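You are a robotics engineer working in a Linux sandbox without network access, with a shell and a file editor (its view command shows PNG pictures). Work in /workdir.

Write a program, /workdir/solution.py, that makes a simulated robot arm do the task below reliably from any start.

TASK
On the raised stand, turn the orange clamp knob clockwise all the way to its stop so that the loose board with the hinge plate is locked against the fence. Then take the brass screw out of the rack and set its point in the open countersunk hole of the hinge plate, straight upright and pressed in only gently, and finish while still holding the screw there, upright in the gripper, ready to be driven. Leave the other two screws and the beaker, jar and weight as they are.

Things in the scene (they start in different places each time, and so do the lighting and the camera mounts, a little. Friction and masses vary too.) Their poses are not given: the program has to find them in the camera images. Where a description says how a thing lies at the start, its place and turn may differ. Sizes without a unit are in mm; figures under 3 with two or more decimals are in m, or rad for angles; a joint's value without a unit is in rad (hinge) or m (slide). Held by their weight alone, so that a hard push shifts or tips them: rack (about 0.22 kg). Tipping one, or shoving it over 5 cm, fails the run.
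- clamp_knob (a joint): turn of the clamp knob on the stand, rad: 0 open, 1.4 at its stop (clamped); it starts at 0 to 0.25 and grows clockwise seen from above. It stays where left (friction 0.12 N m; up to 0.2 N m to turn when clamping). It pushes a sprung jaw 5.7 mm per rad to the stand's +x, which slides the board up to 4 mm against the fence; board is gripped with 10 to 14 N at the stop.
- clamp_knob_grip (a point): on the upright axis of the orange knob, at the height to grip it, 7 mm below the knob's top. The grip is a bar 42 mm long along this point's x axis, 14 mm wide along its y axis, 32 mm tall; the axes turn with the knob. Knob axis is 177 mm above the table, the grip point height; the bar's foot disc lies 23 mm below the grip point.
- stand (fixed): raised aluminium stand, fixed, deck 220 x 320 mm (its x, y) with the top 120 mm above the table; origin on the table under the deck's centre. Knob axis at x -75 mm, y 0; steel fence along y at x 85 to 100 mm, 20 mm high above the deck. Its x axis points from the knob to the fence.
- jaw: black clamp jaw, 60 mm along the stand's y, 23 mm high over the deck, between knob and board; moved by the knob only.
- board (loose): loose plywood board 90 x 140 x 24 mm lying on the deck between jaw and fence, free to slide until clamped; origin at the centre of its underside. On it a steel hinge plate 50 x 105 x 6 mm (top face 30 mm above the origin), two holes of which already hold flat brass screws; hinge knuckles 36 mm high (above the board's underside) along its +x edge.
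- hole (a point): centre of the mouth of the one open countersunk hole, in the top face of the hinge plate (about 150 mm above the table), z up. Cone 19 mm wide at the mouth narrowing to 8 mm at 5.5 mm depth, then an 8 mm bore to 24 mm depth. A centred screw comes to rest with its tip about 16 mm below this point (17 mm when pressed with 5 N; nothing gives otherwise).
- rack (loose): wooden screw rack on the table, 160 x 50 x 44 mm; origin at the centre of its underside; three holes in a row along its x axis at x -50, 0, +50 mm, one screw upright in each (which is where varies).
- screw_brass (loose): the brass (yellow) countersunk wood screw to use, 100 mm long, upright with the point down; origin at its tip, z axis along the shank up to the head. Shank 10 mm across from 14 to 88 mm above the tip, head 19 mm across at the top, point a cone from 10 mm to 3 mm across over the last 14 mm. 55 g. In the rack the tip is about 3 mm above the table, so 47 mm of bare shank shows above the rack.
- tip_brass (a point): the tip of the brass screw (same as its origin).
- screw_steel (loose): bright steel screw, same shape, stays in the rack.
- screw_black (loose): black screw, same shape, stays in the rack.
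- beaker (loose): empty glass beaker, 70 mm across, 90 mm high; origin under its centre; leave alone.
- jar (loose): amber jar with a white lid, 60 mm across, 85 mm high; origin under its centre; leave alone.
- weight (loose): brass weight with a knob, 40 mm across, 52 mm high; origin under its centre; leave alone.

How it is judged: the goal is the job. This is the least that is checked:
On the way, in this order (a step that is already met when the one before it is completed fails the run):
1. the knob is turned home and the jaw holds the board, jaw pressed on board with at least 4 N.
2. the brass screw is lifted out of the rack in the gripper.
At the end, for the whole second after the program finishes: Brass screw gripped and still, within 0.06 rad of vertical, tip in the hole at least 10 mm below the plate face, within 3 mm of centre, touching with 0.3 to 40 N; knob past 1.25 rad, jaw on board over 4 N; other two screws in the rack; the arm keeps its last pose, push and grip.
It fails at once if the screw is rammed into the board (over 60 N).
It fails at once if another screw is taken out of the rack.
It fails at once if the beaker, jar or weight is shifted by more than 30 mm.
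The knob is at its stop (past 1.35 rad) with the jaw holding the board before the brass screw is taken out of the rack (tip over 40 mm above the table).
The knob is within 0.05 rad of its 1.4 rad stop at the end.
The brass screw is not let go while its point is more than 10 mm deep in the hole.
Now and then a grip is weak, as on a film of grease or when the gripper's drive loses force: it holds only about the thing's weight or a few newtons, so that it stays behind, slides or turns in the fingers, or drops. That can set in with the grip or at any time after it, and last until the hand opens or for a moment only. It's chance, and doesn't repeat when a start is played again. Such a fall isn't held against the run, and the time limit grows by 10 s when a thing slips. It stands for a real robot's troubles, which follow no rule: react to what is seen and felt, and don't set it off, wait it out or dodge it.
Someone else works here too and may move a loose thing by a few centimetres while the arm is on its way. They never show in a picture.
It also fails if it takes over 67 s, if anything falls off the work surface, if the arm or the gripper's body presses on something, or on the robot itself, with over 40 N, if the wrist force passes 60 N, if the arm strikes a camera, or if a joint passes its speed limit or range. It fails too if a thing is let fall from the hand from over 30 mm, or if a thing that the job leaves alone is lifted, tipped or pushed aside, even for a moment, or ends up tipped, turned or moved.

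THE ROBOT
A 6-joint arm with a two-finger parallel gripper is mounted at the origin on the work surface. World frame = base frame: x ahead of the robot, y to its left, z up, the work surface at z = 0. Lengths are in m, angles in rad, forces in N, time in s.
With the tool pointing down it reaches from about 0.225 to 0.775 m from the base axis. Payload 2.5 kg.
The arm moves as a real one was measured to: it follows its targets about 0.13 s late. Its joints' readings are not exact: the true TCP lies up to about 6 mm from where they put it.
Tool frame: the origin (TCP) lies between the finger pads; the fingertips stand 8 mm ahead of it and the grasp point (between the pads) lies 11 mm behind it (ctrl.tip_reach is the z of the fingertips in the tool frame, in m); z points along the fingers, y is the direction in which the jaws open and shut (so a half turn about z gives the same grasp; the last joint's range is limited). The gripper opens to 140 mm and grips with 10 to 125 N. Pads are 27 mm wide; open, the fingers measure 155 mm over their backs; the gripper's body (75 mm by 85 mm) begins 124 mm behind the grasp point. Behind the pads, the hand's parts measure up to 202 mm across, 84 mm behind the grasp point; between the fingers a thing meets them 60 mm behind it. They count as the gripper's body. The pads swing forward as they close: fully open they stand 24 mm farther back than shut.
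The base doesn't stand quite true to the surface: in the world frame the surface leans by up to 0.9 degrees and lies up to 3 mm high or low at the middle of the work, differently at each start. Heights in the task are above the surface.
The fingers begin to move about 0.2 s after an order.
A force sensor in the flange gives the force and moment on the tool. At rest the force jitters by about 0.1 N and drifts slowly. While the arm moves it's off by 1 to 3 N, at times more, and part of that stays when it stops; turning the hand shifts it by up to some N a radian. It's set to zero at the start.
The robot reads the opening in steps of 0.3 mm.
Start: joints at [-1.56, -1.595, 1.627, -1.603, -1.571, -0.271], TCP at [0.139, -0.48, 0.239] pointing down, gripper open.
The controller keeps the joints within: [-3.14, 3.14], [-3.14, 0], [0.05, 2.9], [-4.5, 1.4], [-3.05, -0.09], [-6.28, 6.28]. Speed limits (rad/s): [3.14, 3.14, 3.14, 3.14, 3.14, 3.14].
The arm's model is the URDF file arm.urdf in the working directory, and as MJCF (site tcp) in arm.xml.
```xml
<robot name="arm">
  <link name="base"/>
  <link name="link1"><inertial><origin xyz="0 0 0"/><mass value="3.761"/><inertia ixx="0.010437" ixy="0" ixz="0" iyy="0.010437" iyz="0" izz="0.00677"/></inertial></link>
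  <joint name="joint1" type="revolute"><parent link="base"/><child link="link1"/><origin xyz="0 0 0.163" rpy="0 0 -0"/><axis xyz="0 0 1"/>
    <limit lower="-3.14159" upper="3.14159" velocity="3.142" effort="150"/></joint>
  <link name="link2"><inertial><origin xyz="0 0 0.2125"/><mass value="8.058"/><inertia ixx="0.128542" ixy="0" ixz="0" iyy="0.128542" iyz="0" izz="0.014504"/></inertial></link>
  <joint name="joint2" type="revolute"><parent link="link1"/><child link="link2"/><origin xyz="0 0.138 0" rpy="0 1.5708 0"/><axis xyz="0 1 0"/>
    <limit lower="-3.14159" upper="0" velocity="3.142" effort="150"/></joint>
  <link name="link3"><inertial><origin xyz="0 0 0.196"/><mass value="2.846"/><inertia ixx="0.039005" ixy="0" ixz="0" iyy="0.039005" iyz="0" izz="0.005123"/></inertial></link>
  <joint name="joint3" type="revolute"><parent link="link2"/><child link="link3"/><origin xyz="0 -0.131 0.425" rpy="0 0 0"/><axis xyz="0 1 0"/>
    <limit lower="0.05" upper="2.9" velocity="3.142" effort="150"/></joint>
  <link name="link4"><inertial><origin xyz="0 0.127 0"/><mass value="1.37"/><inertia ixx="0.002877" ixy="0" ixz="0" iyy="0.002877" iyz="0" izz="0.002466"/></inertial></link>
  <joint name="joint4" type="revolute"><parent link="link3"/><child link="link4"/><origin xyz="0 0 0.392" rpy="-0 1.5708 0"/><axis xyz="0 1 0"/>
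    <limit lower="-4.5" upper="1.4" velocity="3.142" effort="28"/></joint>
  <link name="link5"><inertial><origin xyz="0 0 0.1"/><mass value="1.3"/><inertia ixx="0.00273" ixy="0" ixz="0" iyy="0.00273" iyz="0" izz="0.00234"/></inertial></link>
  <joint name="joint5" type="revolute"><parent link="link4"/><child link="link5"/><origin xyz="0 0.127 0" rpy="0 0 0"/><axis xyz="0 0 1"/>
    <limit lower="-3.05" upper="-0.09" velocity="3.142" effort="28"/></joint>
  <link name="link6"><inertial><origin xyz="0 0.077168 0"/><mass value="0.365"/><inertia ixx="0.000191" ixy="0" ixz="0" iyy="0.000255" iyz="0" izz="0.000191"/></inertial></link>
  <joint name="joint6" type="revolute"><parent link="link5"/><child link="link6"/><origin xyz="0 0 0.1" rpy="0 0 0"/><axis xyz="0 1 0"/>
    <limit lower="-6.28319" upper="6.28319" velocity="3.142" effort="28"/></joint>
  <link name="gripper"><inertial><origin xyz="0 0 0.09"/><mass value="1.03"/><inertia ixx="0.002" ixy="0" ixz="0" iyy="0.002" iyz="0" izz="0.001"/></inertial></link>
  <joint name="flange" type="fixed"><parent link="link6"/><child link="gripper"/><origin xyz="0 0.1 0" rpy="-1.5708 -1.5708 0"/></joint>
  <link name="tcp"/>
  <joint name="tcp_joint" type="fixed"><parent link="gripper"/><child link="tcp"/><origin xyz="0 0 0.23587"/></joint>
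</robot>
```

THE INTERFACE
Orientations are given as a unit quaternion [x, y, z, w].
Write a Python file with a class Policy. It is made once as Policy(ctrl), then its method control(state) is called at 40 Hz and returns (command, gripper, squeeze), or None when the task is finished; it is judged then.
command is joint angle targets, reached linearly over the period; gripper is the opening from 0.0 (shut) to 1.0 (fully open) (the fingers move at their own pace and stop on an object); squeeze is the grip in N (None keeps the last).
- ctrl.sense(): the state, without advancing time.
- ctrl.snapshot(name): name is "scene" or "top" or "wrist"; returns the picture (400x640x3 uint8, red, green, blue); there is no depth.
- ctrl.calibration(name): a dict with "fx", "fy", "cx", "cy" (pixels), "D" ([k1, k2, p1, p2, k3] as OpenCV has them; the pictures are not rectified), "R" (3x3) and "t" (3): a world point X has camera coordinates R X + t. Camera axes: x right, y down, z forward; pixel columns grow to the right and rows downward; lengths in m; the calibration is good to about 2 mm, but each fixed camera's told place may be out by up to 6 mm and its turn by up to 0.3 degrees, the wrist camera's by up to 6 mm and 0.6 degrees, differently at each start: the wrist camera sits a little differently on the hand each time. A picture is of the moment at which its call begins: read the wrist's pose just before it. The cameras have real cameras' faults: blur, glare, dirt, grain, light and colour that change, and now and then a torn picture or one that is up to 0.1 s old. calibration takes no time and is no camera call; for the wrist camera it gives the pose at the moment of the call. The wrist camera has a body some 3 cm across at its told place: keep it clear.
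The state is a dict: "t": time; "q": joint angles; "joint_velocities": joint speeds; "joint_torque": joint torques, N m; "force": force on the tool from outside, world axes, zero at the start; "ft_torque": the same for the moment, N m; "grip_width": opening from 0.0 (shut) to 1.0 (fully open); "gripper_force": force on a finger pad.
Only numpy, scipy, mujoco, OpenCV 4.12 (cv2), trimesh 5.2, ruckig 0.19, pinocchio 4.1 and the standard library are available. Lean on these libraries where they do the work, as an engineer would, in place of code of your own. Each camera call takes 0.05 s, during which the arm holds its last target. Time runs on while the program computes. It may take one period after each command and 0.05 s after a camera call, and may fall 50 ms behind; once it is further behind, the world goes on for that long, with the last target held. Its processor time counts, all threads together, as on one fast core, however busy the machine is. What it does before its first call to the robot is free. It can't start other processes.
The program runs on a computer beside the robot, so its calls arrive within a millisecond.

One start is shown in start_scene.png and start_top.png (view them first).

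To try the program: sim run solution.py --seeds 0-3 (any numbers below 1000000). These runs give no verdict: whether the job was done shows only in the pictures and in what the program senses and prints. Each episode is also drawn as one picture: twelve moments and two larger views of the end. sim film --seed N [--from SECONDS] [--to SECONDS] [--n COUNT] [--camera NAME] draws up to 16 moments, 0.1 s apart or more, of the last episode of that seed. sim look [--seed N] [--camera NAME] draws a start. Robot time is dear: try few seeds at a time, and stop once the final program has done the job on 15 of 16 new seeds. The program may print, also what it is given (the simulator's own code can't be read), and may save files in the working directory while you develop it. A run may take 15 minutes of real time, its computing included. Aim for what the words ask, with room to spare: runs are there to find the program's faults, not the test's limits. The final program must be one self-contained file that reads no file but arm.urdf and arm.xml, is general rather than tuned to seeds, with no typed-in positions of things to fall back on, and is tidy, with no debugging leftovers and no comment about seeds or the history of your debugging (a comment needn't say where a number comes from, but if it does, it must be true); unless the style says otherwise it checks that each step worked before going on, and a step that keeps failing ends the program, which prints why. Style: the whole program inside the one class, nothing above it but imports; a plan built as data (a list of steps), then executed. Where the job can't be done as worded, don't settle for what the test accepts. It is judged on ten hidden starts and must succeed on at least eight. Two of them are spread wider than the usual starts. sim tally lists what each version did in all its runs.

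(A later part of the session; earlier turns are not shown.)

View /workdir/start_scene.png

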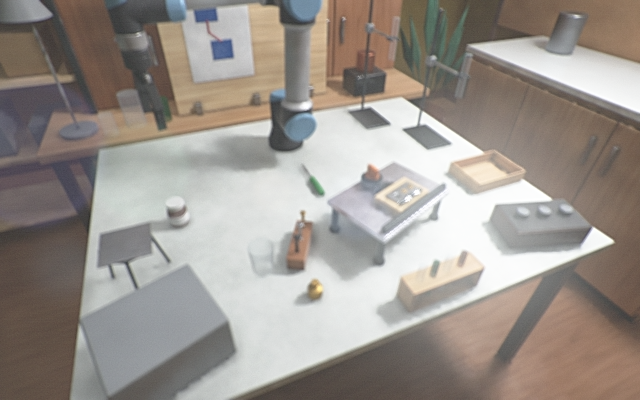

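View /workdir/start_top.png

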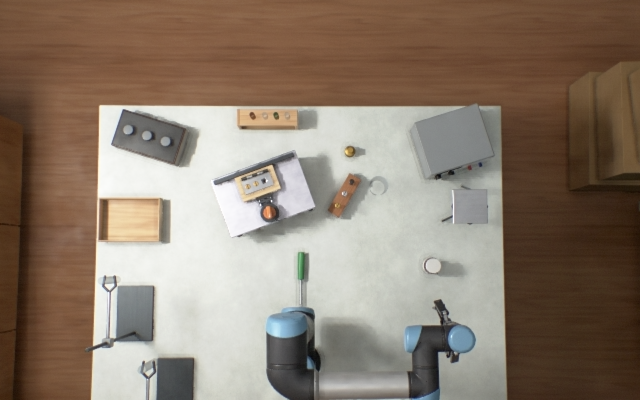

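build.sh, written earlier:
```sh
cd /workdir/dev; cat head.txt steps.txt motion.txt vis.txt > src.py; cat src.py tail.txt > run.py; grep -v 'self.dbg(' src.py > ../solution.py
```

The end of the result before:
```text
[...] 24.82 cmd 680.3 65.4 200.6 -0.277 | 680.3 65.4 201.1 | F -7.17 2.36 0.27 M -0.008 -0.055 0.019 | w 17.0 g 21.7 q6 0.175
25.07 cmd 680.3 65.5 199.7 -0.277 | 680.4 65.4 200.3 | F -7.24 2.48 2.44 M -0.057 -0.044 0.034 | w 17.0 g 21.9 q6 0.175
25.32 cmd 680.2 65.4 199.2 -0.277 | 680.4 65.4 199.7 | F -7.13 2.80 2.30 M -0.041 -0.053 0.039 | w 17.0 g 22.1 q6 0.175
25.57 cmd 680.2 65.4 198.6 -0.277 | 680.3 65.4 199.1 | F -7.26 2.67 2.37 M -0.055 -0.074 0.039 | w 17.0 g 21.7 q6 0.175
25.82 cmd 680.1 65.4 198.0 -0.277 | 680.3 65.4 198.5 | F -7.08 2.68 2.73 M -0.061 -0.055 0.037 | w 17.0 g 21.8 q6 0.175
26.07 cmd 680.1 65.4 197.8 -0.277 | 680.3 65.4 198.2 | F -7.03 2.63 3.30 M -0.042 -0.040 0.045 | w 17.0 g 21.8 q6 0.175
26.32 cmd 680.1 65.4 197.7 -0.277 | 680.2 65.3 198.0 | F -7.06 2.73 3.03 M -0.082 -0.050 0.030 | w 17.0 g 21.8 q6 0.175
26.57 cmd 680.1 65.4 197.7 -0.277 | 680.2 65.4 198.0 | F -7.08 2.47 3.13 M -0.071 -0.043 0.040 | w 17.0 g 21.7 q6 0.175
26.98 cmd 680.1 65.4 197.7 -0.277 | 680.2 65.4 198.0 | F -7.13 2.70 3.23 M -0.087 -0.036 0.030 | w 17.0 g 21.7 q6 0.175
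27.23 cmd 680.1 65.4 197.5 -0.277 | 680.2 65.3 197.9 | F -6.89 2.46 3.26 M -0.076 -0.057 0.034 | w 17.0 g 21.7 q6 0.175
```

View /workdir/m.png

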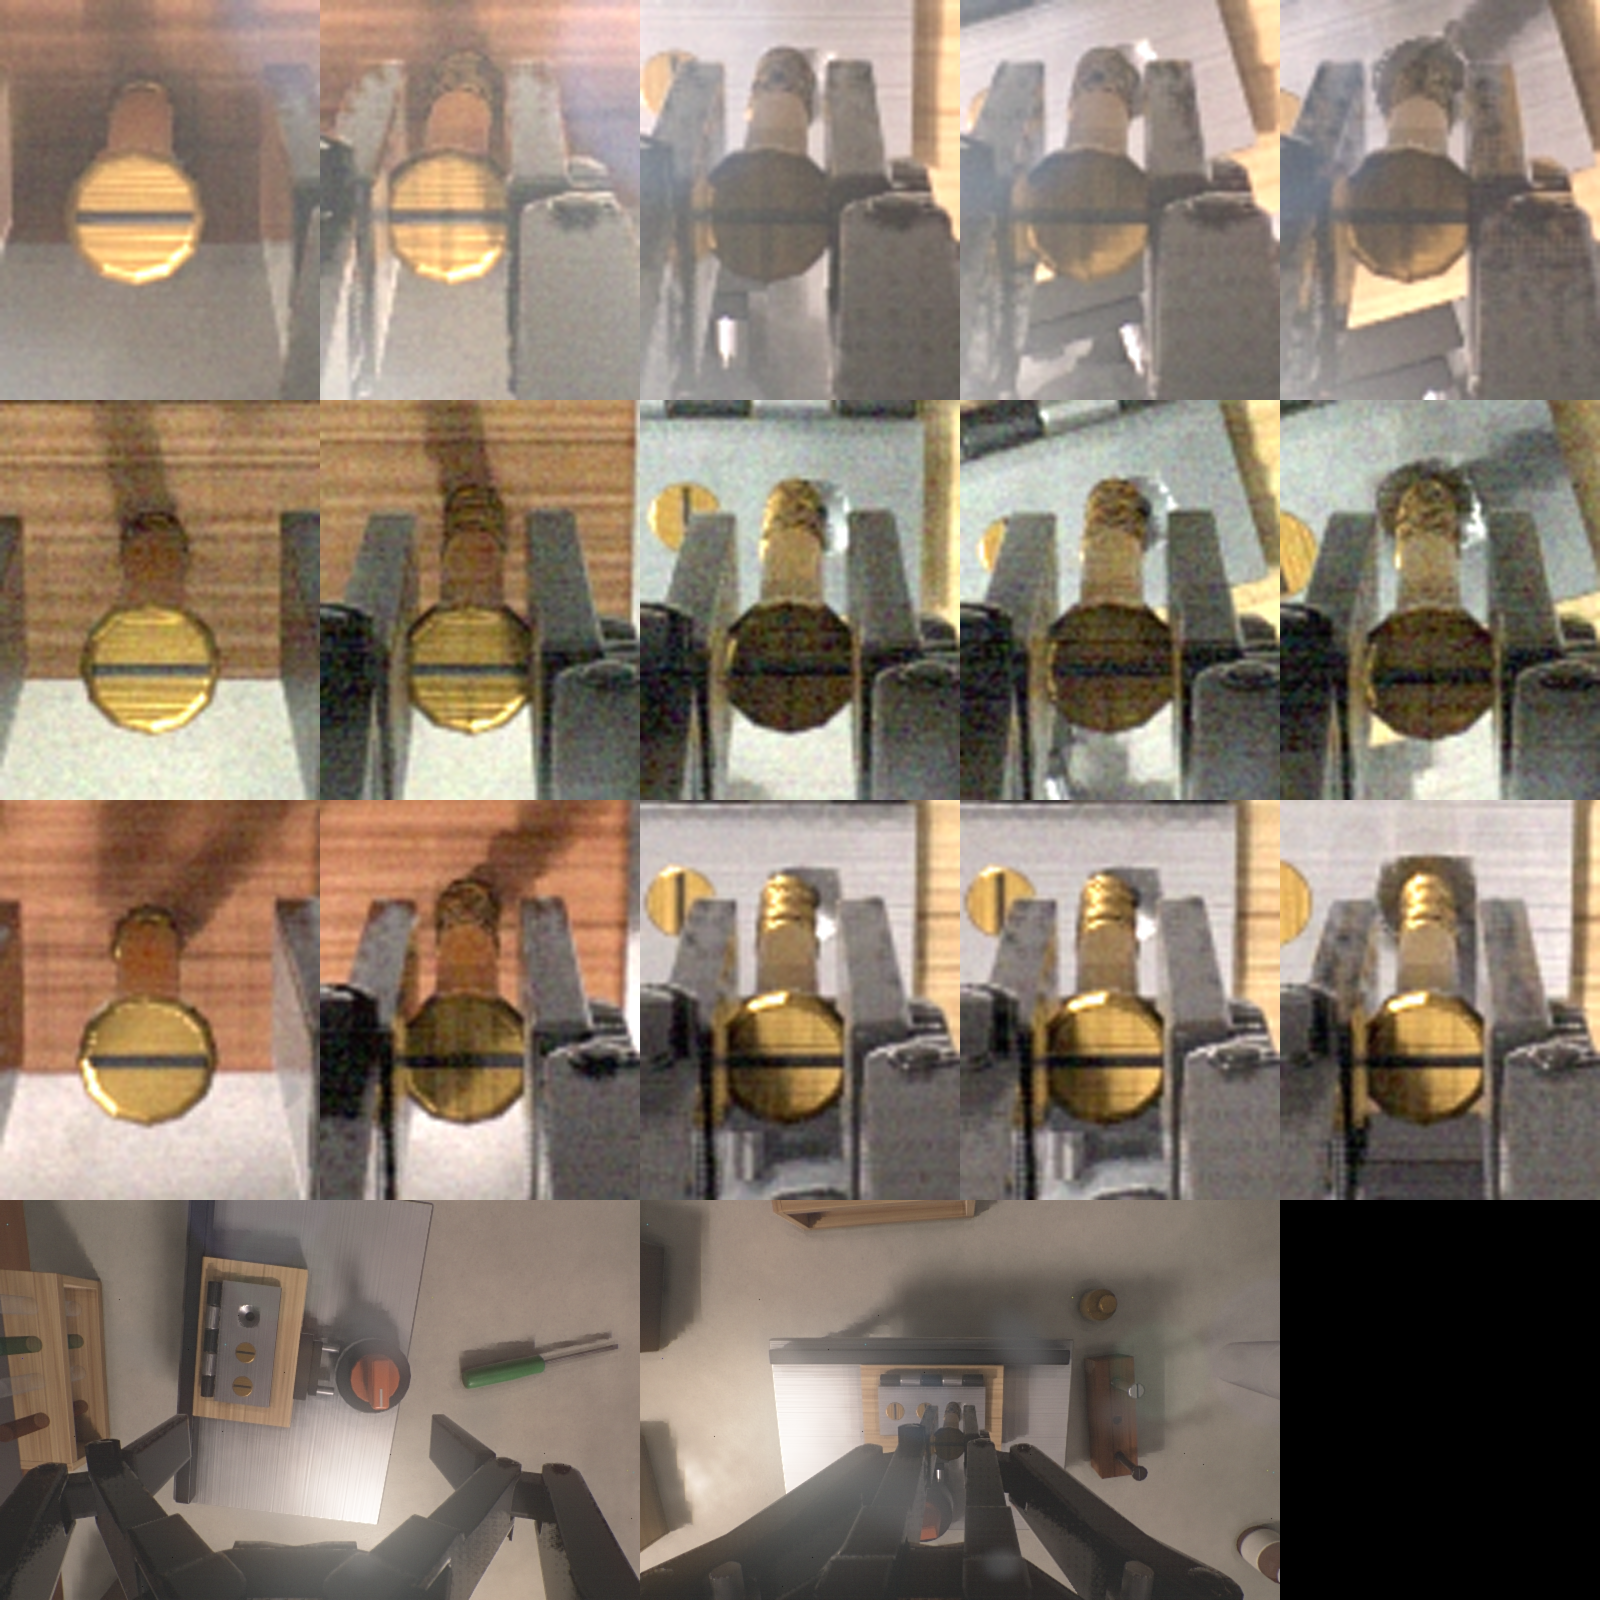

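```bash
cd /workdir; PYTHONPATH=dev python - <<'E'
from ed import *
h,s,m,v=rd()
v=between(v,"    def see_held_head(","    def see_held_screw(",'''    def see_held_head(self, view):
        """The held screw's head in the tool frame, taking any slip to be along the fingers.

        The head mirrors the dark hand, so it is found by its rim and not by its colour.
        """
        position, rotation = view.tool
        rim = self.circle_outline(0.0, 1.0, 0.0, 0.0, 48)[:, 2:5]
        radial = rim[abs(rim[:, 0]) > 0.55]     # the pads hide the rest
        ys, zs = np.arange(-0.004, 0.0041, 0.0005), np.arange(-0.056, 0.011, 0.001)
        centres = np.array(list(product([self.held[0, 0]], ys, zs)))
        points = position + (centres[:, None] + self.HEAD_RADIUS * radial) @ rotation.T

        def contrast(directions):
            a, b = (np.log(self.sample(view, points + d * directions @ rotation.T) + 20) for d in (-5e-4, 5e-4))
            return np.tanh(np.linalg.norm(a - b, axis=-1) / 0.4).mean(1)

        scores = contrast(radial) - contrast(np.cross(radial, [0.0, 0.0, 1.0]))
        self.dbg('heldhead', centres[scores.argmax()], scores.max(), scores[abs(centres[:, 2] - centres[scores.argmax(), 2]) > 0.005].max())
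        return centres[scores.argmax()] * [1, 0, 1] if scores.max() > 0.2 else None

''')
v=between(v,"    def find_brass_head(","        outline = self.circle_outline(0.0, self.HEAD_RADIUS, 0.0, -0.002)\n",'''    def see_racked_screw(self, view):
        """(x, y, z) of the top of the brass head and the rack's yaw, or None. Updates the rack."""
        rack = self.see_rack(view)
        if rack is None:
            return None
        self.rack, heads = rack, []
        for x in self.RACK_HOLES_X:
            place = self.point_on(rack, x, 0.0, self.RACK_HEAD_Z - self.RACK_Z)
            head, score = self.search(view, place, (0.008, 0.008), 0.001, self.YELLOW, self.head_pattern, 0.016)
            _, yellow = self.plan_view(view, head[:3], (0.006, 0.006), 0.001, self.YELLOW)
            heads.append((np.median(yellow), score, head[:3]))
        yellow, score, head = max(heads, key=lambda found: found[0] * max(found[1], 0.0))
        self.dbg('head', np.array([f[:2] for f in heads]).ravel())
        if yellow < 0.04 or score < 0.45:
            return None
''')
v=sub(v,"share > 0.5 and score > 0.6","share > 0.3 and score > 0.65")
v=sub(v,"score > 0.35 and share > 0.5","score > 0.45 and share > 0.4")
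v=sub(v,"def see_board(self, view, free=(0, 1, 2, 3)):","def see_board(self, view):")
v=sub(v,"rough, self.WARM, list(free))","rough, self.WARM, [0, 1, 2, 3])")
v=sub(v,"        for spread, cell, turns","        for spread, cell, turns")
s=between(s,"        if self.fallen:\n            yield from self.move(np.r_[pose[:2], self.pose[2]","        yield from self.wait(0.4)",'''        if self.fallen:     # the arm is less true with the hand tilted: after a miss, try to either side
            pose[:3] = self.point_on(pose, 0.0, (0.0, -0.006, 0.006)[self.failures % 3], 0.0)
            yield from self.move(np.r_[pose[:2], self.pose[2], pose[3:]])
        yield from self.move(pose, speed=0.1, guard=8.0)
''')
s=between(s,"            rack = yield from self.measure(self.see_rack)","        else:\n            raise self.Failed(\"the rack keeps",'''            seen = yield from self.measure(self.see_racked_screw)
            if seen is not None:
                self.screw = seen
            if np.linalg.norm(self.screw[:2] - self.pose[:2]) < 0.005:
                break
''')
s=sub(s,"        self.held = np.array([[0.0, 0.0, z - self.GRIP_DEPTH] for z in (0.0, self.SCREW_LENGTH)])\n","""        ahead = self.turn(yaw)[:2, 0] @ (self.screw[:2] - self.pose[:2])
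        self.held = np.array([[ahead, 0.0, z - self.GRIP_DEPTH] for z in (0.0, self.SCREW_LENGTH)])
""")
s=sub(s,'''        return self.state["gripper_force"] < self.squeeze / 3''','''        return self.state["gripper_force"] < 0.7 * min(self.squeeze, self.SCREW_SQUEEZE)''')
s=between(s,"                    if self.held is not None and self.width()","                index += 1","                    self.watch_grip()\n")
s=sub(s,"    # ------------------------------------------------------------------ steps: the clamp",'''    def watch_grip(self):
        """Notice at once when the held screw is lost or the grip on it fades."""
        if self.held is None:
            return
        if self.width() < 0.001:
            self.held = None
            raise self.Failed("the screw fell out of the fingers", self.locate_screw)
        if self.grip_is_slack() and self.squeeze < self.HARD_SQUEEZE:
            print(f"{self.state['t']:.1f} s: the grip is fading, squeezing harder.")
            self.squeeze = self.HARD_SQUEEZE

    # ------------------------------------------------------------------ steps: the clamp''')
s=sub(s,"1.6 * self.SCREW_SQUEEZE","self.HARD_SQUEEZE")
s=sub(s,"if slid or self.grip_is_slack():","if slid or self.squeeze == self.HARD_SQUEEZE:")
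s=sub(s,"> 0.008\n        if slid","> 0.007\n        if slid")
s=sub(s,"        if self.tip_force()[2] < self.PRESS / 2 or self.grip_is_slack():\n            print(\"The grip is weak: squeezing","        if self.tip_force()[2] < self.PRESS / 2:\n            print(\"The screw slides in the fingers: squeezing")
h=sub(h,"    PRESS","    HARD_SQUEEZE = 80.0\n    PRESS")
m=sub(m,"[1.5] * 3 + [6.0, 3.0]","[1.5 if self.held is None else 1.0] * 3 + [6.0, 3.0]")
wr(h,s,m,v)
E
sh dev/build.sh; cat > dev/t4.py <<'E'
from lib import *
for f in files():
    L,P,_=load(f);print('\n',f[6:15],end=' ');x=None;seen=[]
    for i,c in enumerate(P):
        if c['held'] is not None and abs(c['held'][1,0])<.02:
            if x is None:
                v.dbg=lambda *a:None;w=view(P[i-1]);s=v.see_racked_screw(w);x=(w.tool[1].T@(s[:3]-w.tool[0]))[0] if v.pose[2]<.1 else 0;print('x %.1f'%(x*1e3),end=' | ')
                v.dbg=lambda *a:a[0]=='heldhead' and print('%.1f %.0f %.2f/%.2f'%(*a[1][1:]*1e3,a[2],a[3]),end=' | ')
            if seen and c['time']-seen[-1]<.6:continue
            seen.append(c['time']);w=view(c);v.held[0,0]=x;v.see_held_head(w)
E
python dev/t4.py;  python dev/log.py data/e220355022.pkl 16.4 20.1 8
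```

```text

 218868577 x 0.0 | -1.0 -30 0.44/0.24 | -1.0 -30 0.51/0.23 | -1.0 -30 0.54/0.17 | -1.5 -29 0.49/0.19 | 
 218868827 x 0.0 | 1.0 -30 0.43/0.24 | 0.0 -29 0.49/0.25 | 0.0 -29 0.59/0.17 | 0.0 -29 0.54/0.16 | 
 218881243 x 0.0 | -1.0 -31 0.45/0.23 | -3.0 -29 0.42/0.24 | -2.0 -29 0.49/0.16 | -2.5 -29 0.48/0.20 | 
 218884901 x 0.0 | -2.5 -32 0.39/0.27 | -1.5 -29 0.41/0.28 | -1.5 -30 0.46/0.20 | -1.5 -30 0.41/0.19 | 
 219429156 x 0.3 | 0.0 -32 0.56/0.19 | 
 219444785 x -0.7 | -1.0 -31 0.47/0.21 | 
 219516621 x 0.1 | 0.5 -31 0.58/0.26 | 
 219516734 x -0.2 | 0.0 -30 0.41/0.29 | 
 220062302 x 0.2 | 0.0 -30 0.51/0.26 | 
 220085073 x -0.5 | -1.0 -30 0.44/0.28 | 
 220305441 x -0.1 | -2.0 -27 0.43/0.27 | -2.0 -28 0.55/0.19 | -1.5 -29 0.53/0.20 | 
 220330177 x -0.6 | 0.5 -31 0.53/0.25 | 0.5 -30 0.49/0.25 | 0.5 -29 0.47/0.20 | 
 220355022 x -0.3 | 0.5 -30 0.43/0.23 | 0.0 -30 0.58/0.18 | 0.0 -30 0.54/0.18 | 0.0 -33 0.53/0.22 | 
 220447439 x -0.5 | -1.0 -29 0.32/0.22 | -1.0 -29 0.49/0.11 | -0.5 -29 0.32/0.15 | -0.5 -29 0.32/0.15 | -0.5 -30 0.55/0.20 | -0.5 -29 0.32/0.14 | -0.5 -29 0.31/0.16 | -0.5 -30 0.55/0.21 | -0.5 -29 0.30/0.14 | -1.0 -29 0.30/0.15 | -0.5 -30 0.55/0.20 | 
 220487294 x -0.2 | 0.5 -31 0.53/0.23 | 0.5 -30 0.48/0.18 | 0.5 -30 0.46/0.18 | 
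 220539636 x -0.4 | 0.0 -30 0.55/0.24 | 0.0 -30 0.56/0.24 | 0.0 -30 0.53/0.29 | 16.40 cmd 501.5 -348.4 76.3 -1.733 | 501.5 -348.5 76.3 | F 1.31 -3.53 -0.01 M 0.038 0.035 0.030 | w 15.7 g 48.6 q6 0.904
16.60 cmd 501.5 -348.4 86.3 -1.733 | 501.4 -348.3 78.3 | F 1.59 -3.24 -1.84 M 0.025 0.024 0.033 | w 17.0 g 21.8 q6 0.904
16.80 cmd 501.5 -348.4 96.3 -1.733 | 501.6 -348.5 92.6 | F 1.35 -3.35 0.05 M 0.027 0.012 0.020 | w 17.0 g 21.7 q6 0.904
17.00 cmd 501.5 -348.4 96.3 -1.733 | 501.5 -348.4 96.1 | F 1.84 -2.63 -0.47 M 0.032 0.012 0.033 | w 17.0 g 21.7 q6 0.904
17.30 cmd 501.5 -348.4 97.0 -1.733 | 501.5 -348.4 96.3 | F 2.22 -2.87 -0.79 M 0.010 0.027 0.043 | w 17.0 g 21.7 q6 0.904
17.50 cmd 501.5 -348.4 127.0 -1.733 | 501.2 -348.2 105.2 | F 1.52 -3.36 -2.33 M 0.002 0.017 0.037 | w 17.0 g 21.7 q6 0.904
17.70 cmd 501.5 -348.4 186.3 -1.733 | 501.7 -348.6 151.7 | F 1.19 -2.70 -0.75 M 0.015 0.024 0.037 | w 17.0 g 21.7 q6 0.904
17.90 cmd 501.5 -348.4 245.9 -1.733 | 501.9 -348.8 211.2 | F 2.42 -3.99 -1.66 M 0.029 0.013 0.019 | w 17.0 g 21.7 q6 0.904
18.10 cmd 501.5 -348.4 278.9 -1.733 | 501.9 -348.9 263.9 | F 1.23 -4.28 0.39 M 0.030 0.006 0.032 | w 17.0 g 21.7 q6 0.904
18.30 cmd 502.3 -346.8 280.0 -1.726 | 501.7 -348.4 279.2 | F 1.35 -3.39 -1.21 M 0.014 0.026 0.019 | w 17.0 g 21.7 q6 0.904
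18.50 cmd 519.7 -311.0 280.0 -1.575 | 507.6 -336.1 279.8 | F 0.32 -4.19 -1.27 M -0.249 0.142 0.006 | w 17.0 g 21.7 q6 0.872
18.70 cmd 558.7 -230.7 280.0 -1.238 | 536.1 -278.7 279.9 | F -0.89 -2.42 0.53 M -0.136 0.065 0.001 | w 17.0 g 21.7 q6 0.734
18.90 cmd 600.3 -145.1 280.0 -0.878 | 576.8 -195.5 279.9 | F -3.00 -0.22 0.76 M -0.030 -0.008 -0.002 | w 17.0 g 21.7 q6 0.539
19.10 cmd 641.8 -59.6 280.0 -0.518 | 618.3 -110.1 280.1 | F -4.16 3.46 0.45 M -0.031 -0.039 -0.002 | w 17.0 g 21.7 q6 0.336
19.30 cmd 681.9 23.0 280.0 -0.170 | 659.8 -24.8 280.3 | F -6.73 2.71 -1.80 M 0.024 -0.087 0.014 | w 17.0 g 21.7 q6 0.127
19.50 cmd 702.8 65.9 280.0 0.010 | 692.9 44.6 280.0 | F -8.11 3.93 -0.75 M 0.265 -0.205 0.059 | w 17.0 g 21.7 q6 -0.050
19.70 cmd 704.3 69.0 280.0 0.023 | 703.5 67.5 279.7 | F -9.68 2.21 -0.44 M 0.065 -0.123 0.059 | w 17.0 g 21.7 q6 -0.111
19.90 cmd 704.3 69.0 280.0 0.023 | 704.2 69.0 279.9 | F -9.43 1.65 -0.43 M -0.021 -0.076 0.065 | w 17.0 g 21.7 q6 -0.116
```

```bash
cd /workdir; cat > dev/t8.py <<'E'
from lib import *
for f in files():
    L,P,_=load(f);print('\n',f[6:15],end=' ');seen=[]
    v.dbg=lambda *a:a[0]=='held' and print('%.3f %.3f %.2f'%(*a[2][:2],a[3]),end=' | ')
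    for i,c in enumerate(P):
        if c['held'] is not None and abs(c['held'][1,0])<.02 and c['pose'][2]>.27:
            if seen and c['time']-seen[-1]<.6:continue
            seen.append(c['time']);v.see_held_screw(view(c))
E
python dev/t8.py
```

```text

 218868577 -0.007 -0.001 0.95 | 
 218868827 -0.006 0.008 0.95 | 
 218881243 -0.003 -0.006 0.95 | 
 218884901 0.011 0.008 0.96 | 
 219429156 
 219444785 
 219516621 
 219516734 
 220062302 
 220085073 
 220305441 -0.010 -0.012 0.96 | 
 220330177 0.002 -0.007 0.96 | 
 220355022 0.014 -0.007 0.94 | 0.013 -0.004 0.94 | 
 220447439 -0.097 -0.003 0.69 | -0.086 0.008 0.72 | -0.094 0.004 0.70 | -0.094 0.004 0.71 | -0.094 0.004 0.69 | -0.094 0.004 0.66 | -0.094 0.004 0.71 | 
 220487294 -0.008 -0.006 0.95 | 
 220539636 0.009 0.004 0.96 |
```

```bash
cd /workdir; PYTHONPATH=dev python - <<'E'
from ed import *
h,s,m,v=rd()
v=sub(v,"        if score < 0.6 or abs(axis[1]) > 0.08:\n            return None\n","        if score < 0.87 or abs(axis[1]) > 0.05:     # point not seen clearly: keep the direction\n            return self.held + head - self.held[0]\n")
v=sub(v,"np.arange(-0.056,","np.arange(-0.046,")
v=sub(v,"scores.max() > 0.2 else","scores.max() > 0.28 else")
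s=sub(s,"        if slid or self.squeeze == self.HARD_SQUEEZE:","        if (slid or self.squeeze == self.HARD_SQUEEZE):")
s=sub(s,"if (slid or self.squeeze == self.HARD_SQUEEZE):","faded = self.squeeze == self.HARD_SQUEEZE\n        if slid or faded:")
wr(h,s,m,v)
E
sh dev/build.sh; sed -n 1,480p solution.py; awk 'length>110' solution.py | wc -l; wc -l solution.py
```

```bash
cd /workdir; sim run dev/run.py --seeds 28 > out.txt; sim run dev/run.py --seeds 40-46 >> out.txt; grep -vE ' (board|knob|rack|head|heldhead|bench|mount) \[|>>| clamp | stop |printed|drawn' out.txt
```

```text
from collections import deque
from itertools import product
from types import SimpleNamespace

import cv2
import mujoco
import numpy as np
import ruckig
from scipy import fft, ndimage
from scipy.optimize import least_squares
from scipy.spatial.transform import Rotation


class Policy:
    """Clamps the board, then sets the brass screw's point in the hinge plate's open hole.

    The plan is a list of steps. Each step is a generator that yields once per control period
    and raises Failed when its check does not pass. A hand pose is (x, y, z, yaw, tilt): tilt 0
    points straight down, and the jaws always open level. Units are m, rad, N and s.
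    """

    class Failed(Exception):
        """A step did not work; `resume` names the step to go back to, if not the usual one."""

        def __init__(self, reason, resume=None):
            super().__init__(reason)
            self.resume = resume

    PERIOD = 0.025
    FULL_OPENING = 0.140
    PAD_HALF_WIDTH = 0.0135
    WRIST_TO_TCP = 0.336    # the sensed moment is taken about the last joint
    REACH = (0.225, 0.775)
    TRAVEL_Z = 0.250
    CARRY_Z = 0.280
    GRIP_DEPTH = 0.029      # top of the screw's head behind the TCP
    SCREW_SQUEEZE = 50.0
    HARD_SQUEEZE = 80.0
    PRESS = 4.0

    DECK_Z = 0.120
    DECK_HALF = (0.110, 0.160)
    BOARD_HALF = (0.045, 0.070)
    RACK_HALF = (0.080, 0.025)
    KNOB_TO_BOARD = 0.115
    PLATE_Z = 0.150
    PLATE_SCREWS_Y = (0.007, 0.037)
    HOLE_Y = -0.025
    SEAT_DEPTH = 0.0165
    KNOB_FOOT_Z = 0.154
    KNOB_TOP_Z = 0.184
    KNOB_STOP = 1.4
    RACK_Z = 0.044
    RACK_HEAD_Z = 0.103
    RACK_HOLES_X = (-0.05, 0.0, 0.05)
    HEAD_RADIUS = 0.0095
    SCREW_LENGTH = 0.100
    LYING_SLOPE = 0.053     # a lying screw rests on its head's rim and the end of its shank

    # Weights of red, green and blue. The first three give zero on anything grey.
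    RED = (1.0, -1.0, 0.0)
    WARM = (1.0, 0.0, -1.0)
    YELLOW = (-0.35, 1.0, -0.65)
    PALE = (-0.5, 0.5, 0.5)

    def __init__(self, ctrl):
        cv2.setNumThreads(1)
        self.ctrl = ctrl
        self.model = mujoco.MjModel.from_xml_path("arm.xml")
        self.data = mujoco.MjData(self.model)
        self.state = ctrl.sense()
        self.wrenches = deque(maxlen=8)
        self.joints = np.array(self.state["q"])
        position, rotation = self.forward(self.joints)
        self.pose = self.home = np.r_[position, np.arctan2(rotation[1, 0], rotation[0, 0]), 0.0]
        self.opening, self.squeeze = self.FULL_OPENING, 30.0

        self.mount = np.zeros(3)    # correction to the wrist camera's told place, tool frame
        self.knob = self.board = self.rack = self.screw = None      # each (x, y, z, yaw)
        self.held = None            # head and tip of the gripped screw, tool frame
        self.fallen = False         # whether the screw is taken from where it fell, not the rack
        self.gripped_once = False
        self.unloaded = None        # wrench with the screw's point in free air
        self.attempt = 0            # how often the running step has been begun before
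        self.failures = 0           # and how often it has failed

        # Step, how often it may fail, and the step to go on from when it does.
        self.plan = [
            (self.survey_bench, 3, self.survey_bench),
            (self.locate_stand, 2, self.survey_bench),
            (self.grip_knob, 3, self.grip_knob),
            (self.turn_knob, 3, self.grip_knob),
            (self.check_clamp, 3, self.grip_knob),
            (self.locate_screw, 4, self.locate_screw),
            (self.grip_screw, 4, self.locate_screw),
            (self.lift_screw, 3, self.carry_screw),
            (self.carry_screw, 3, self.carry_screw),
            (self.seat_screw, 3, self.carry_screw),
            (self.check_upright, 2, self.carry_screw),
            (self.check_push, 2, self.carry_screw),
        ]
        self.run = self.execute()

    def control(self, state):
        self.state = state
        self.wrenches.append(np.r_[state["force"], state["ft_torque"]])
        try:
            next(self.run)
        except StopIteration:
            return None
        return self.joints, self.opening / self.FULL_OPENING, self.squeeze

    def execute(self):
        steps = [entry[0] for entry in self.plan]
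        begun, failed = [0] * len(steps), [0] * len(steps)
        index = 0
        while index < len(steps):
            step, allowed, resume = self.plan[index]
            self.attempt, self.failures = begun[index], failed[index]
            begun[index] += 1
            try:
                for _ in step():
                    yield
                    self.watch_grip()
                index += 1
            except self.Failed as failure:
                failed[index] += 1
                print(f"{self.state['t']:.1f} s, {step.__name__}: {failure}")
                if failed[index] > allowed:
                    print(f"Stopping: {step.__name__} failed {failed[index]} times.")
                    return
                index = steps.index(failure.resume or resume)

    def watch_grip(self):
        """Notice at once when the held screw is lost or the grip on it fades."""
        if self.held is None:
            return
        if self.width() < 0.001:
            self.held = None
            raise self.Failed("the screw fell out of the fingers", self.locate_screw)
        if self.grip_is_slack() and self.squeeze < self.HARD_SQUEEZE:
            print(f"{self.state['t']:.1f} s: the grip is fading, squeezing harder.")
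            self.squeeze = self.HARD_SQUEEZE

    # ------------------------------------------------------------------ steps: the clamp

    def survey_bench(self):
        """Find stand and rack roughly, using the two fixed cameras by turns."""
        if self.pose is not self.home:
            yield from self.travel(self.home, self.home[3])
            yield from self.wait(0.3)
        found = self.see_bench(self.snapshot(("top", "scene")[self.attempt % 2]))
        if found is None:
            raise self.Failed("stand and rack not found")
        self.knob, self.board, self.rack = found

    def locate_stand(self):
        """Look from two wrist angles; their disagreement is the camera's mounting error."""
        self.mount = np.zeros(3)
        spot = self.knob[:2] + (0.4, 0.25, 0.55)[self.attempt % 3] * (self.board - self.knob)[:2]
        yaws = self.board[3] - np.array([1.6, 0.1]) + 0.3 * self.attempt
        seen, rotations = [], []
        for yaw in yaws:
            yield from self.travel(spot, yaw)
            seen.append((yield from self.measure(self.see_stand)))
            rotations.append(self.orientation(self.pose))
            if seen[-1] is None:
                raise self.Failed("board and knob not seen from close by")
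        self.mount[:2] = np.linalg.solve((rotations[0] - rotations[1])[:2, :2], (seen[1] - seen[0])[1, :2])
        if np.linalg.norm(self.mount) > 0.016:
            raise self.Failed("the two views of the knob disagree")
        self.board, self.knob = seen[1] + np.r_[rotations[1] @ self.mount, 0.0]

    def grip_knob(self):
        self.opening = 0.07
        yield from self.move(np.r_[self.point_on(self.knob, 0.0, 0.0, 0.03), self.knob[3], 0.0])
        knob = yield from self.measure(lambda view: self.see_knob(view, self.board))
        if knob is not None:
            self.knob = knob
        self.opening = 0.045
        yield from self.move(np.r_[self.point_on(self.knob, 0.0, 0.0, -0.010), self.knob[3], 0.0],
                             speed=0.06, guard=8.0)
        yield from self.close_on("the knob's bar", 0.009, 0.018, 30.0)

    def turn_knob(self):
        """Turn clockwise, slowly at the end, until the stop is felt."""
        rest = self.wrench()
        while True:
            angle = self.board[3] - self.pose[3]
            load = self.wrench(2) - rest
            stopped = load[5] > 0.45
            if (stopped or angle > self.KNOB_STOP + 0.2 or self.width() > 0.022
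                    or np.linalg.norm(load[:3]) > 25):
                break
            rate = np.clip(4 * (self.KNOB_STOP - 0.03 - angle), 0.2, 1.0)
            yield from self.step_to(self.pose - [0.0, 0.0, 0.0, rate * self.PERIOD, 0.0])
        self.knob[3] = self.pose[3]
        yield from self.set_fingers(0.07)
        if not stopped or angle < self.KNOB_STOP - 0.05:
            raise self.Failed(f"the knob's stop was not felt (hand turned to {angle:.2f} rad)")

    def check_clamp(self):
        """See that the knob stayed at its stop and that the board lies in front of the jaw."""
        self.opening = self.FULL_OPENING
        yield from self.travel((self.knob + self.board) / 2, self.pose[3], 0.03 + 0.015 * self.attempt)
        seen = yield from self.measure(self.see_stand)
        if seen is None:
            raise self.Failed("board and knob not seen after the turn", self.check_clamp)
        self.board, self.knob = seen
        angle = self.board[3] - self.knob[3]
        ahead, aside, _ = self.turn(self.board[3]).T @ (self.board - self.knob)[:3]
        if angle < self.KNOB_STOP - 0.05:
            raise self.Failed(f"the knob stands at {angle:.2f} rad")
        if abs(ahead - self.KNOB_TO_BOARD) > 0.008 or abs(aside) > 0.095:
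            raise self.Failed("the board is not between jaw and fence", self.check_clamp)
        print(f"Clamped: the knob stands at {angle:.2f} rad.")

    # ------------------------------------------------------------------ steps: the screw

    def locate_screw(self):
        """Find the brass screw in the rack or, failing that, where it has fallen."""
        if self.pose[2] < self.TRAVEL_Z - 0.02:
            yield from self.move_to_height(self.TRAVEL_Z)
        self.opening, self.fallen = 0.1, False
        yaw = self.nearest(self.rack[3] + np.pi / 2, self.home[3])
        yield from self.travel(self.rack, yaw, (0.05, 0.1, 0.01)[self.attempt % 3])
        self.screw = yield from self.measure(self.see_racked_screw)
        if self.screw is not None:
            return
        yield from self.travel(self.home, self.home[3])
        view = self.snapshot(("top", "scene")[self.failures % 2])
        bench = self.see_bench(view)
        if bench is not None and np.linalg.norm((bench[2] - self.rack)[:2]) > 0.04:
            self.rack = bench[2]
            raise self.Failed("the rack has been moved")
        if not self.gripped_once:
            raise self.Failed("the brass screw was not seen in the rack")
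        self.screw = self.find_fallen_screw(view)
        if self.screw is not None:
            yield from self.travel(self.screw, self.nearest(self.screw[3] + np.pi / 2, self.home[3]), 0.066)
            self.screw = yield from self.measure(self.see_fallen_screw)
        if self.screw is None:
            raise self.Failed("the brass screw is not in the rack, nor lying free on the table or deck")
        self.fallen = True

    def grip_screw(self):
        yield from self.grip_fallen_screw() if self.fallen else self.grip_racked_screw()

    def grip_racked_screw(self):
        """Grip the head from above. The jaws open along the rack, clear of what stands beside it."""
        self.opening = 0.04
        for _ in range(3):
            yaw = self.nearest(self.screw[3] + np.pi / 2, self.pose[3])
            above = np.r_[self.point_on(self.screw, 0.0, 0.0, 0.025), yaw, 0.0]
            yield from self.move_to_height(max(above[2], self.pose[2]))
            yield from self.move(np.r_[above[:2], self.pose[2], above[3:]])
            yield from self.move(above)
            self.screw = yield from self.measure(self.see_racked_screw)
            if self.screw is None:
                raise self.Failed("the brass screw is not under the hand")
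            if np.linalg.norm(self.screw[:2] - above[:2]) > 0.007:
                continue
            yield from self.move(np.r_[self.screw[:2], self.screw[2] + 0.018, yaw, 0.0])
            yield from self.move_to_height(self.screw[2] - self.GRIP_DEPTH, speed=0.06, guard=6.0)
            seen = yield from self.measure(self.see_racked_screw)
            if seen is not None:
                self.screw = seen
            if np.linalg.norm(self.screw[:2] - self.pose[:2]) < 0.005:
                break
        else:
            raise self.Failed("the rack keeps moving")
        self.gripped_once = True
        yield from self.close_on("the screw's head", 0.011, 0.022, self.SCREW_SQUEEZE)
        ahead = self.turn(yaw)[:2, 0] @ (self.screw[:2] - self.pose[:2])
        self.held = np.array([[ahead, 0.0, z - self.GRIP_DEPTH] for z in (0.0, self.SCREW_LENGTH)])

    def grip_fallen_screw(self):
        """Feel for the surface with the fingertips, then grip the shank just above it."""
        self.opening = 0.032
        pose, corner = self.fallen_screw_grasp()
        yield from self.move(np.r_[pose[:2], self.pose[2], pose[3:]])
        yield from self.move_to_height(pose[2] + 0.05, speed=0.12, guard=6.0)
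        yield from self.move_to_height(pose[2] + 0.017, speed=0.04, guard=5.0)
        yield from self.wait(0.3)
        rest = self.wrench()
        while (self.wrench(2) - rest)[2] < 2.5:
            if self.pose[2] < pose[2] - 0.015:
                raise self.Failed("no surface was felt under the screw")
            yield from self.step_to(self.pose - [0.0, 0.0, 0.01 * self.PERIOD, 0.0, 0.0])
        touch = self.forward(self.state["q"])[0]
        yield from self.move_to_height(touch[2] + 0.0025)
        yield from self.close_on("the screw's shank", 0.003, 0.013, self.SCREW_SQUEEZE)
        middle = np.r_[self.screw[:2], touch[2] + corner[2] + 0.007, self.screw[3]]
        ends = [self.point_on(middle, x, 0.0, -x * self.LYING_SLOPE) for x in (-0.05, 0.05)]
        self.held = (ends - self.pose[:3]) @ self.orientation(pose)

    def fallen_screw_grasp(self):
        """A free hand pose on the lying screw, and the offset from the TCP to the pads' lowest edge.

        The hand leans towards the head, so it still points downwards once the screw is stood up.
        """
        yaw = self.nearest(self.screw[3], self.home[3], 2 * np.pi)
        for tilt, along in product((-0.45, -0.28, -0.7), (-0.016, -0.024, -0.006, 0.004)):
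            pose = np.r_[self.point_on(self.screw, along, 0.0, -0.007), yaw, tilt]
            corner = self.orientation(pose) @ [-self.PAD_HALF_WIDTH, 0.0, self.ctrl.tip_reach]
            pose[:3] -= corner
            if self.hand_is_clear(pose) and self.inverse(np.r_[pose[:2], self.CARRY_Z, pose[3:]]) is not None:
                return pose, corner
        raise self.Failed("the screw lies where the hand cannot get at it")

    def hand_is_clear(self, pose):
        """Whether the nearly shut hand can come down to `pose` past the stand and the rack."""
        back = np.linspace(-self.ctrl.tip_reach, 0.4, 60)
        half_x = np.interp(back, [0.05, 0.06, 0.125, 0.135, 0.236, 0.25], [0.014, 0.02, 0.02, 0.04, 0.04, 0.06])
        half_y = np.interp(back, [0.05, 0.095, 0.135], [0.024, 0.05, 0.065])
        points = np.vstack([np.c_[a * half_x, b * half_y, -back] for a, b in product((-1, 0, 1), repeat=2)])
        points = points @ self.orientation(pose).T + pose[:3]
        obstacles = [(self.deck(), self.DECK_HALF, 0.0),
                     (np.r_[self.point_on(self.deck(), 0.0925, 0.0, 0.0), self.board[3]], (0.008, 0.16), 0.02),
                     (self.board, self.BOARD_HALF, 0.006),
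                     (self.knob, (0.028, 0.028), 0.0),
                     (self.rack, self.RACK_HALF, 0.0),
                     (self.rack, (0.062, 0.012), self.RACK_HEAD_Z - self.RACK_Z)]
        return not any(np.any(self.lies_over(points, top, half) & (points[:, 2] < top[2] + extra + 0.004))
                       for top, half, extra in obstacles if top[2] + extra > self.screw[2])

    def close_on(self, what, narrowest, widest, squeeze):
        """Close the fingers and check the opening and the force; let go again if either is wrong."""
        opening = self.opening
        yield from self.set_fingers(0.0, squeeze)
        if not narrowest < self.width() < widest or self.grip_is_slack():
            yield from self.set_fingers(opening)
            raise self.Failed(f"the fingers did not close firmly on {what}")

    def grip_is_slack(self):
        return self.state["gripper_force"] < 0.7 * min(self.squeeze, self.SCREW_SQUEEZE)

    def lift_screw(self):
        """Lift a little, see that the screw comes along, then draw it clear."""
        start = self.pose
        yield from self.move_to_height(start[2] + 0.02, speed=0.1)
        slid = False
        if not self.fallen:
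            head = yield from self.measure(self.see_held_head)
            slid = head is not None and head[2] - self.held[0, 2] > 0.007
        faded = self.squeeze == self.HARD_SQUEEZE
        if slid or faded:
            self.held = None
            yield from self.move_to_height(start[2] + 0.002, speed=0.03)
            yield from self.set_fingers(0.04)
            raise self.Failed("the grip is weak", self.locate_screw if self.fallen else self.grip_screw)
        yield from self.move_to_height(self.CARRY_Z, speed=0.3)

    def carry_screw(self):
        """Bring the screw over the plate; measure the hole, and how the screw sits in the hand."""
        hole = self.hole()
        if self.fallen:
            yield from self.travel(hole, np.arctan2(hole[1], hole[0]) - 1.8, 0.09)
        else:
            yield from self.travel(hole, self.board[3] - 0.3 * self.failures, -0.018)
            held = yield from self.measure(self.see_held_screw)
            if held is not None:
                self.held = held
            elif self.failures == 0:
                raise self.Failed("the screw was not seen in the fingers")
        board = yield from self.measure(self.see_board)
        if board is not None:
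            self.board = board
        elif self.failures == 0:
            raise self.Failed("the board was not seen")

    def seat_screw(self):
        """Stand the screw upright over the hole and lower its point into the bore."""
        axis = self.held[1] - self.held[0]
        tilt = np.arctan2(axis[0], axis[2])
        pose = np.r_[self.hole() + [0.0, 0.0, 0.012 if self.fallen else 0.007], self.pose[3],
                     tilt if abs(tilt) > 0.025 else 0.0]
        pose[:3] -= self.orientation(pose) @ self.held[1]
        if self.fallen:     # the arm is less true with the hand tilted: after a miss, try to either side
            pose[:3] = self.point_on(pose, 0.0, (0.0, -0.006, 0.006)[self.failures % 3], 0.0)
            yield from self.move(np.r_[pose[:2], self.pose[2], pose[3:]])
        yield from self.move(pose, speed=0.1, guard=8.0)
        yield from self.wait(0.4)
        self.unloaded = self.wrench()
        yield from self.press(self.SEAT_DEPTH + (0.014 if self.fallen else 0.007), give=0.003)
        if self.tip_depth() < self.SEAT_DEPTH - 0.007:
            raise self.Failed("the point did not enter the bore")

    def check_upright(self):
        """See that the head stands straight over the hole, shifting it there if it does not."""
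        for last in (False, False, True):
            offset = None if self.fallen else (yield from self.measure(self.see_head_over_hole))
            if offset is None:
                print("The seated screw's head is not in sight; its lean is not checked by eye.")
                return
            if offset[2] > self.SCREW_LENGTH - 0.010:
                raise self.Failed("the screw stands too high")
            lean = np.linalg.norm(offset[:2]) / offset[2]
            if lean < (0.04 if last else 0.025):
                print(f"Screw seated {1000 * (self.SCREW_LENGTH - offset[2]):.0f} mm deep, leaning {lean:.3f} rad.")
                return
            if last:
                raise self.Failed(f"the screw leans by {lean:.3f} rad")
            yield from self.move(self.pose - np.r_[0.7 * offset[:2], 0.0, 0.0, 0.0], speed=0.01)

    def check_push(self):
        """Feel that the push stays. A sliding screw is not lifted again: it might be left behind."""
        yield from self.press(self.tip_depth() + 0.003, give=0.0)
        if self.tip_force()[2] < self.PRESS / 2:
            print("The screw slides in the fingers: squeezing harder.")
            yield from self.set_fingers(0.0, self.HARD_SQUEEZE)
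            yield from self.press(self.tip_depth() + 0.003, give=0.0)
        push = self.tip_force()[2]
        if push > 3 * self.PRESS:
            raise self.Failed(f"the screw is pressed too hard, with {push:.1f} N")
        state = "firm" if push > self.PRESS / 2 and not self.grip_is_slack() else "still weak"
        print(f"Holding the screw in the hole with a push of {push:.1f} N; the grip is {state}.")

    def press(self, deepest, give):
        """Go down until the push is gentle and steady, yielding sideways at `give` m/s per N."""
        steady = 0
        for _ in range(round(8.0 / self.PERIOD)):
            force, depth = self.tip_force(), self.tip_depth()
            steady = steady + 1 if abs(force[2] - self.PRESS) < 1.0 else 0
            if steady > 12 or depth > deepest:
                break
            level = np.clip(give * force[:2], -0.008, 0.008)
            if force[2] < 1.5 and depth < self.SEAT_DEPTH - 0.005:
                down = 0.012
            else:
                down = np.interp(force[2] - self.PRESS, [-2.5, -1.0, 0.0, 8.0], [0.004, 0.001, 0.0, -0.004])
            yield from self.step_to(self.pose + self.PERIOD * np.r_[level, -down, 0.0, 0.0])
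        yield from self.wait(0.2)

    def tip_depth(self):
        position, rotation = self.forward(self.state["q"])
        return (self.hole() - position - rotation @ self.held[1])[2]

    def tip_force(self):
        """Force on the screw's point. Its level part comes from the moment, which is steadier."""
        load = self.wrench(3) - self.unloaded
        lever = self.orientation(self.pose) @ (self.held[1] + [0.0, 0.0, self.WRIST_TO_TCP])
        level = (np.array([load[4], -load[3]]) + lever[:2] * load[2]) / lever[2]
        return np.r_[level, load[2]]

    # ------------------------------------------------------------------ arm and gripper

    def forward(self, joints):
        self.data.qpos[:] = joints
        mujoco.mj_kinematics(self.model, self.data)
        tcp = self.data.site("tcp")
        return tcp.xpos.copy(), tcp.xmat.reshape(3, 3).copy()

    def inverse(self, pose):
        """Joint angles for a hand pose, near the present ones, or None if there are none."""
        joints, goal = self.joints.copy(), self.orientation(pose)
        jacobian = np.zeros((6, 6))
        low, high = self.model.jnt_range.T
        for _ in range(30):
            position, rotation = self.forward(joints)
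            error = np.r_[pose[:3] - position, Rotation.from_matrix(goal @ rotation.T).as_rotvec()]
            if abs(error).max() < 2e-5 and np.all((low + 0.02 < joints) & (joints < high - 0.02)):
                return joints
            mujoco.mj_comPos(self.model, self.data)
            mujoco.mj_jacSite(self.model, self.data, jacobian[:3], jacobian[3:],
                              self.model.site("tcp").id)
            change = np.linalg.lstsq(jacobian, error, rcond=1e-3)[0]
            joints += change / max(1.0, abs(change).max() / 0.3)
        return None

    @staticmethod
    def orientation(pose):
        return Rotation.from_euler("ZYX", [pose[3], pose[4], np.pi]).as_matrix()

    @staticmethod
    def nearest(angle, reference, period=np.pi):
        """`angle` plus the whole number of periods that brings it closest to `reference`."""
        return angle - period * np.round((angle - reference) / period)

    def step_to(self, pose):
8
900 solution.py
```

```text
seed 28: ran (25.82 s, 0.07 s of it while the program computed)
  peaks (forces smoothed over 0.04 s; joint_speed as a share of its limit): {'wrist_N': 4.15, 'joint_speed': 0.59}
    6.10 grip 0.0125 30.9152
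    Clamped: the knob stands at 1.41 rad.
    15.55 grip 0.016 48.5064
    18.98 held [-0.0005 -0.     -0.029 ] [-0.003  -0.2689  0.9632] 0.6994
    19.05 held [-0.0005 -0.     -0.029 ] [ 0.007  -0.0003  1.    ] 0.7253
    23.60 seat 0.0154 [-0.0087  0.0081  4.3988] [ 0.0003  0.0015 -0.0228  0.      0.    ] 0.0 0.016 48.8549
    23.98 final [0.0007 0.0004 0.0842] [-0.0109  0.0157  4.4754]
    Screw seated 16 mm deep, leaning 0.009 rad.
    Holding the screw in the hole with a push of 4.1 N; the grip is firm.
    data/e220948893.pkl
1 run
seed 40: ran (26.97 s, 0.24 s of it while the program computed)
  peaks (forces smoothed over 0.04 s; joint_speed as a share of its limit): {'wrist_N': 10.91, 'joint_speed': 0.75}
    6.33 grip 0.0125 30.8963
    Clamped: the knob stands at 1.42 rad.
    16.17 grip 0.016 48.4681
    19.64 held [-0.0002 -0.     -0.03  ] [0.0037 0.0059 1.    ] 0.9528
    19.72 held [-0.0002 -0.     -0.03  ] [0.0037 0.0059 1.    ] 0.9558
    24.74 seat 0.0172 [-0.056   0.0633  4.2668] [ 0.0002  0.0011 -0.0245  0.      0.    ] 0.0037 0.016 48.8085
    25.12 final [0.0004 0.0012 0.0821] [-0.0552  0.0468  4.3053]
    Screw seated 18 mm deep, leaning 0.016 rad.
    Holding the screw in the hole with a push of 4.0 N; the grip is firm.
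    data/e221168559.pkl
seed 41: ran (27.56 s, 0.33 s of it while the program computed)
  peaks (forces smoothed over 0.04 s; joint_speed as a share of its limit): {'wrist_N': 5.53, 'joint_speed': 0.58}
    6.73 grip 0.0122 31.7852
    Clamped: the knob stands at 1.40 rad.
    16.81 grip 0.0157 48.566
    20.56 held [ 0.0001 -0.     -0.03  ] [-0.007  -0.0002  1.    ] 0.951
    20.63 held [ 0.0001 -0.     -0.03  ] [-0.007  -0.0002  1.    ] 0.9502
    25.33 seat 0.016 [-0.0578  0.0032  4.3133] [-0.0002  0.0023 -0.0234  0.      0.    ] -0.007 0.0157 48.9454
    25.71 final [-0.      0.0011  0.0843] [-0.0607  0.0002  4.3753]
    Screw seated 16 mm deep, leaning 0.013 rad.
    Holding the screw in the hole with a push of 4.2 N; the grip is firm.
    data/e221155834.pkl
seed 42: ran (27.11 s, 0.08 s of it while the program computed)
  peaks (forces smoothed over 0.04 s; joint_speed as a share of its limit): {'wrist_N': 4.79, 'joint_speed': 0.64}
    6.26 grip 0.0125 30.797
    Clamped: the knob stands at 1.39 rad.
    16.11 grip 0.0157 47.8325
    19.78 held [-0.0005 -0.     -0.029 ] [-0.0069  0.0007  1.    ] 0.9449
    19.86 held [-0.0005 -0.     -0.029 ] [-0.0069  0.0007  1.    ] 0.9463
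    24.88 seat 0.0176 [0.009  0.0085 4.3561] [ 0.0004  0.0016 -0.025   0.      0.    ] -0.0069 0.0157 48.3624
    25.26 final [0.0017 0.0005 0.0817] [0.0269 0.0102 4.2835]
    Screw seated 18 mm deep, leaning 0.021 rad.
    Holding the screw in the hole with a push of 4.1 N; the grip is firm.
    data/e221171278.pkl
seed 43: ran (27.18 s, 0.26 s of it while the program computed)
  peaks (forces smoothed over 0.04 s; joint_speed as a share of its limit): {'wrist_N': 4.18, 'joint_speed': 0.57}
    6.46 grip 0.0122 31.1815
    Clamped: the knob stands at 1.40 rad.
    16.33 grip 0.0157 48.5327
    19.93 held [-0.0004 -0.     -0.029 ] [-0. -0.  1.] 0.9421
    20.01 held [-0.0004 -0.     -0.029 ] [0. 0. 1.] 0.9414
    24.96 seat 0.017 [-0.0423  0.0087  4.4473] [-0.0004  0.002  -0.0245  0.      0.    ] -0.0 0.0157 48.97
    25.33 final [0.     0.0009 0.0829] [-0.0496  0.0238  4.4984]
    Screw seated 17 mm deep, leaning 0.011 rad.
    Holding the screw in the hole with a push of 4.0 N; the grip is firm.
    data/e221160717.pkl
seed 44: ran (28.26 s, 0.31 s of it while the program computed)
  peaks (forces smoothed over 0.04 s; joint_speed as a share of its limit): {'wrist_N': 6.33, 'joint_speed': 0.57}
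    6.63 grip 0.0122 30.7992
    Clamped: the knob stands at 1.40 rad.
    16.58 grip 0.0157 48.5593
    20.58 held [ 0.0002 -0.     -0.029 ] [ 0.0003 -0.0099  1.    ] 0.9596
    20.66 held [ 0.0002 -0.     -0.029 ] [ 0.0003 -0.0099  1.    ] 0.9591
    26.03 seat 0.0188 [-0.021   0.045   4.0189] [-0.0015  0.0021 -0.0261  0.      0.    ] 0.0003 0.0157 48.9386
    26.41 final [-0.0003 -0.0002  0.0818] [-0.0449  0.0147  4.1324]
    Screw seated 18 mm deep, leaning 0.004 rad.
    Holding the screw in the hole with a push of 4.1 N; the grip is firm.
    data/e221347526.pkl
seed 45: ran (26.69 s, 0.22 s of it while the program computed)
  peaks (forces smoothed over 0.04 s; joint_speed as a share of its limit): {'wrist_N': 7.54, 'joint_speed': 0.71}
    6.32 grip 0.0125 30.5809
    Clamped: the knob stands at 1.39 rad.
    16.09 grip 0.016 48.4437
    19.49 held [-0.0001 -0.     -0.029 ] [-0.0087  0.0177  0.9998] 0.8109
    19.57 held [-0.0001 -0.     -0.029 ] [-0.0087  0.0177  0.9998] 0.8133
    24.47 seat 0.0168 [ 0.0079 -0.0277  4.237 ] [ 0.0013  0.0023 -0.0242  0.      0.    ] 0.0 0.016 48.8173
    24.84 final [0.0015 0.001  0.0824] [ 0.0227 -0.0213  4.2668]
    Screw seated 18 mm deep, leaning 0.022 rad.
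    Holding the screw in the hole with a push of 4.2 N; the grip is firm.
    data/e221358218.pkl
seed 46: ran (27.64 s, 0.39 s of it while the program computed)
  peaks (forces smoothed over 0.04 s; joint_speed as a share of its limit): {'wrist_N': 4.29, 'joint_speed': 0.57}
    6.69 grip 0.0122 31.1716
    Clamped: the knob stands at 1.41 rad.
    16.44 grip 0.0157 47.7352
    20.22 held [-0.0007 -0.     -0.029 ] [ 0.0173 -0.0094  0.9998] 0.9559
    20.29 held [-0.0007 -0.     -0.029 ] [ 0.0173 -0.0094  0.9998] 0.9577
    25.42 seat 0.0176 [-0.0804  0.0279  4.4428] [-0.0005  0.0018 -0.0251  0.      0.    ] 0.0173 0.0157 48.3821
    25.79 final [-0.0013 -0.0003  0.082 ] [-0.0637  0.0288  4.4033]
    Screw seated 18 mm deep, leaning 0.016 rad.
    Holding the screw in the hole with a push of 4.1 N; the grip is firm.
    data/e221367615.pkl
7 run
```

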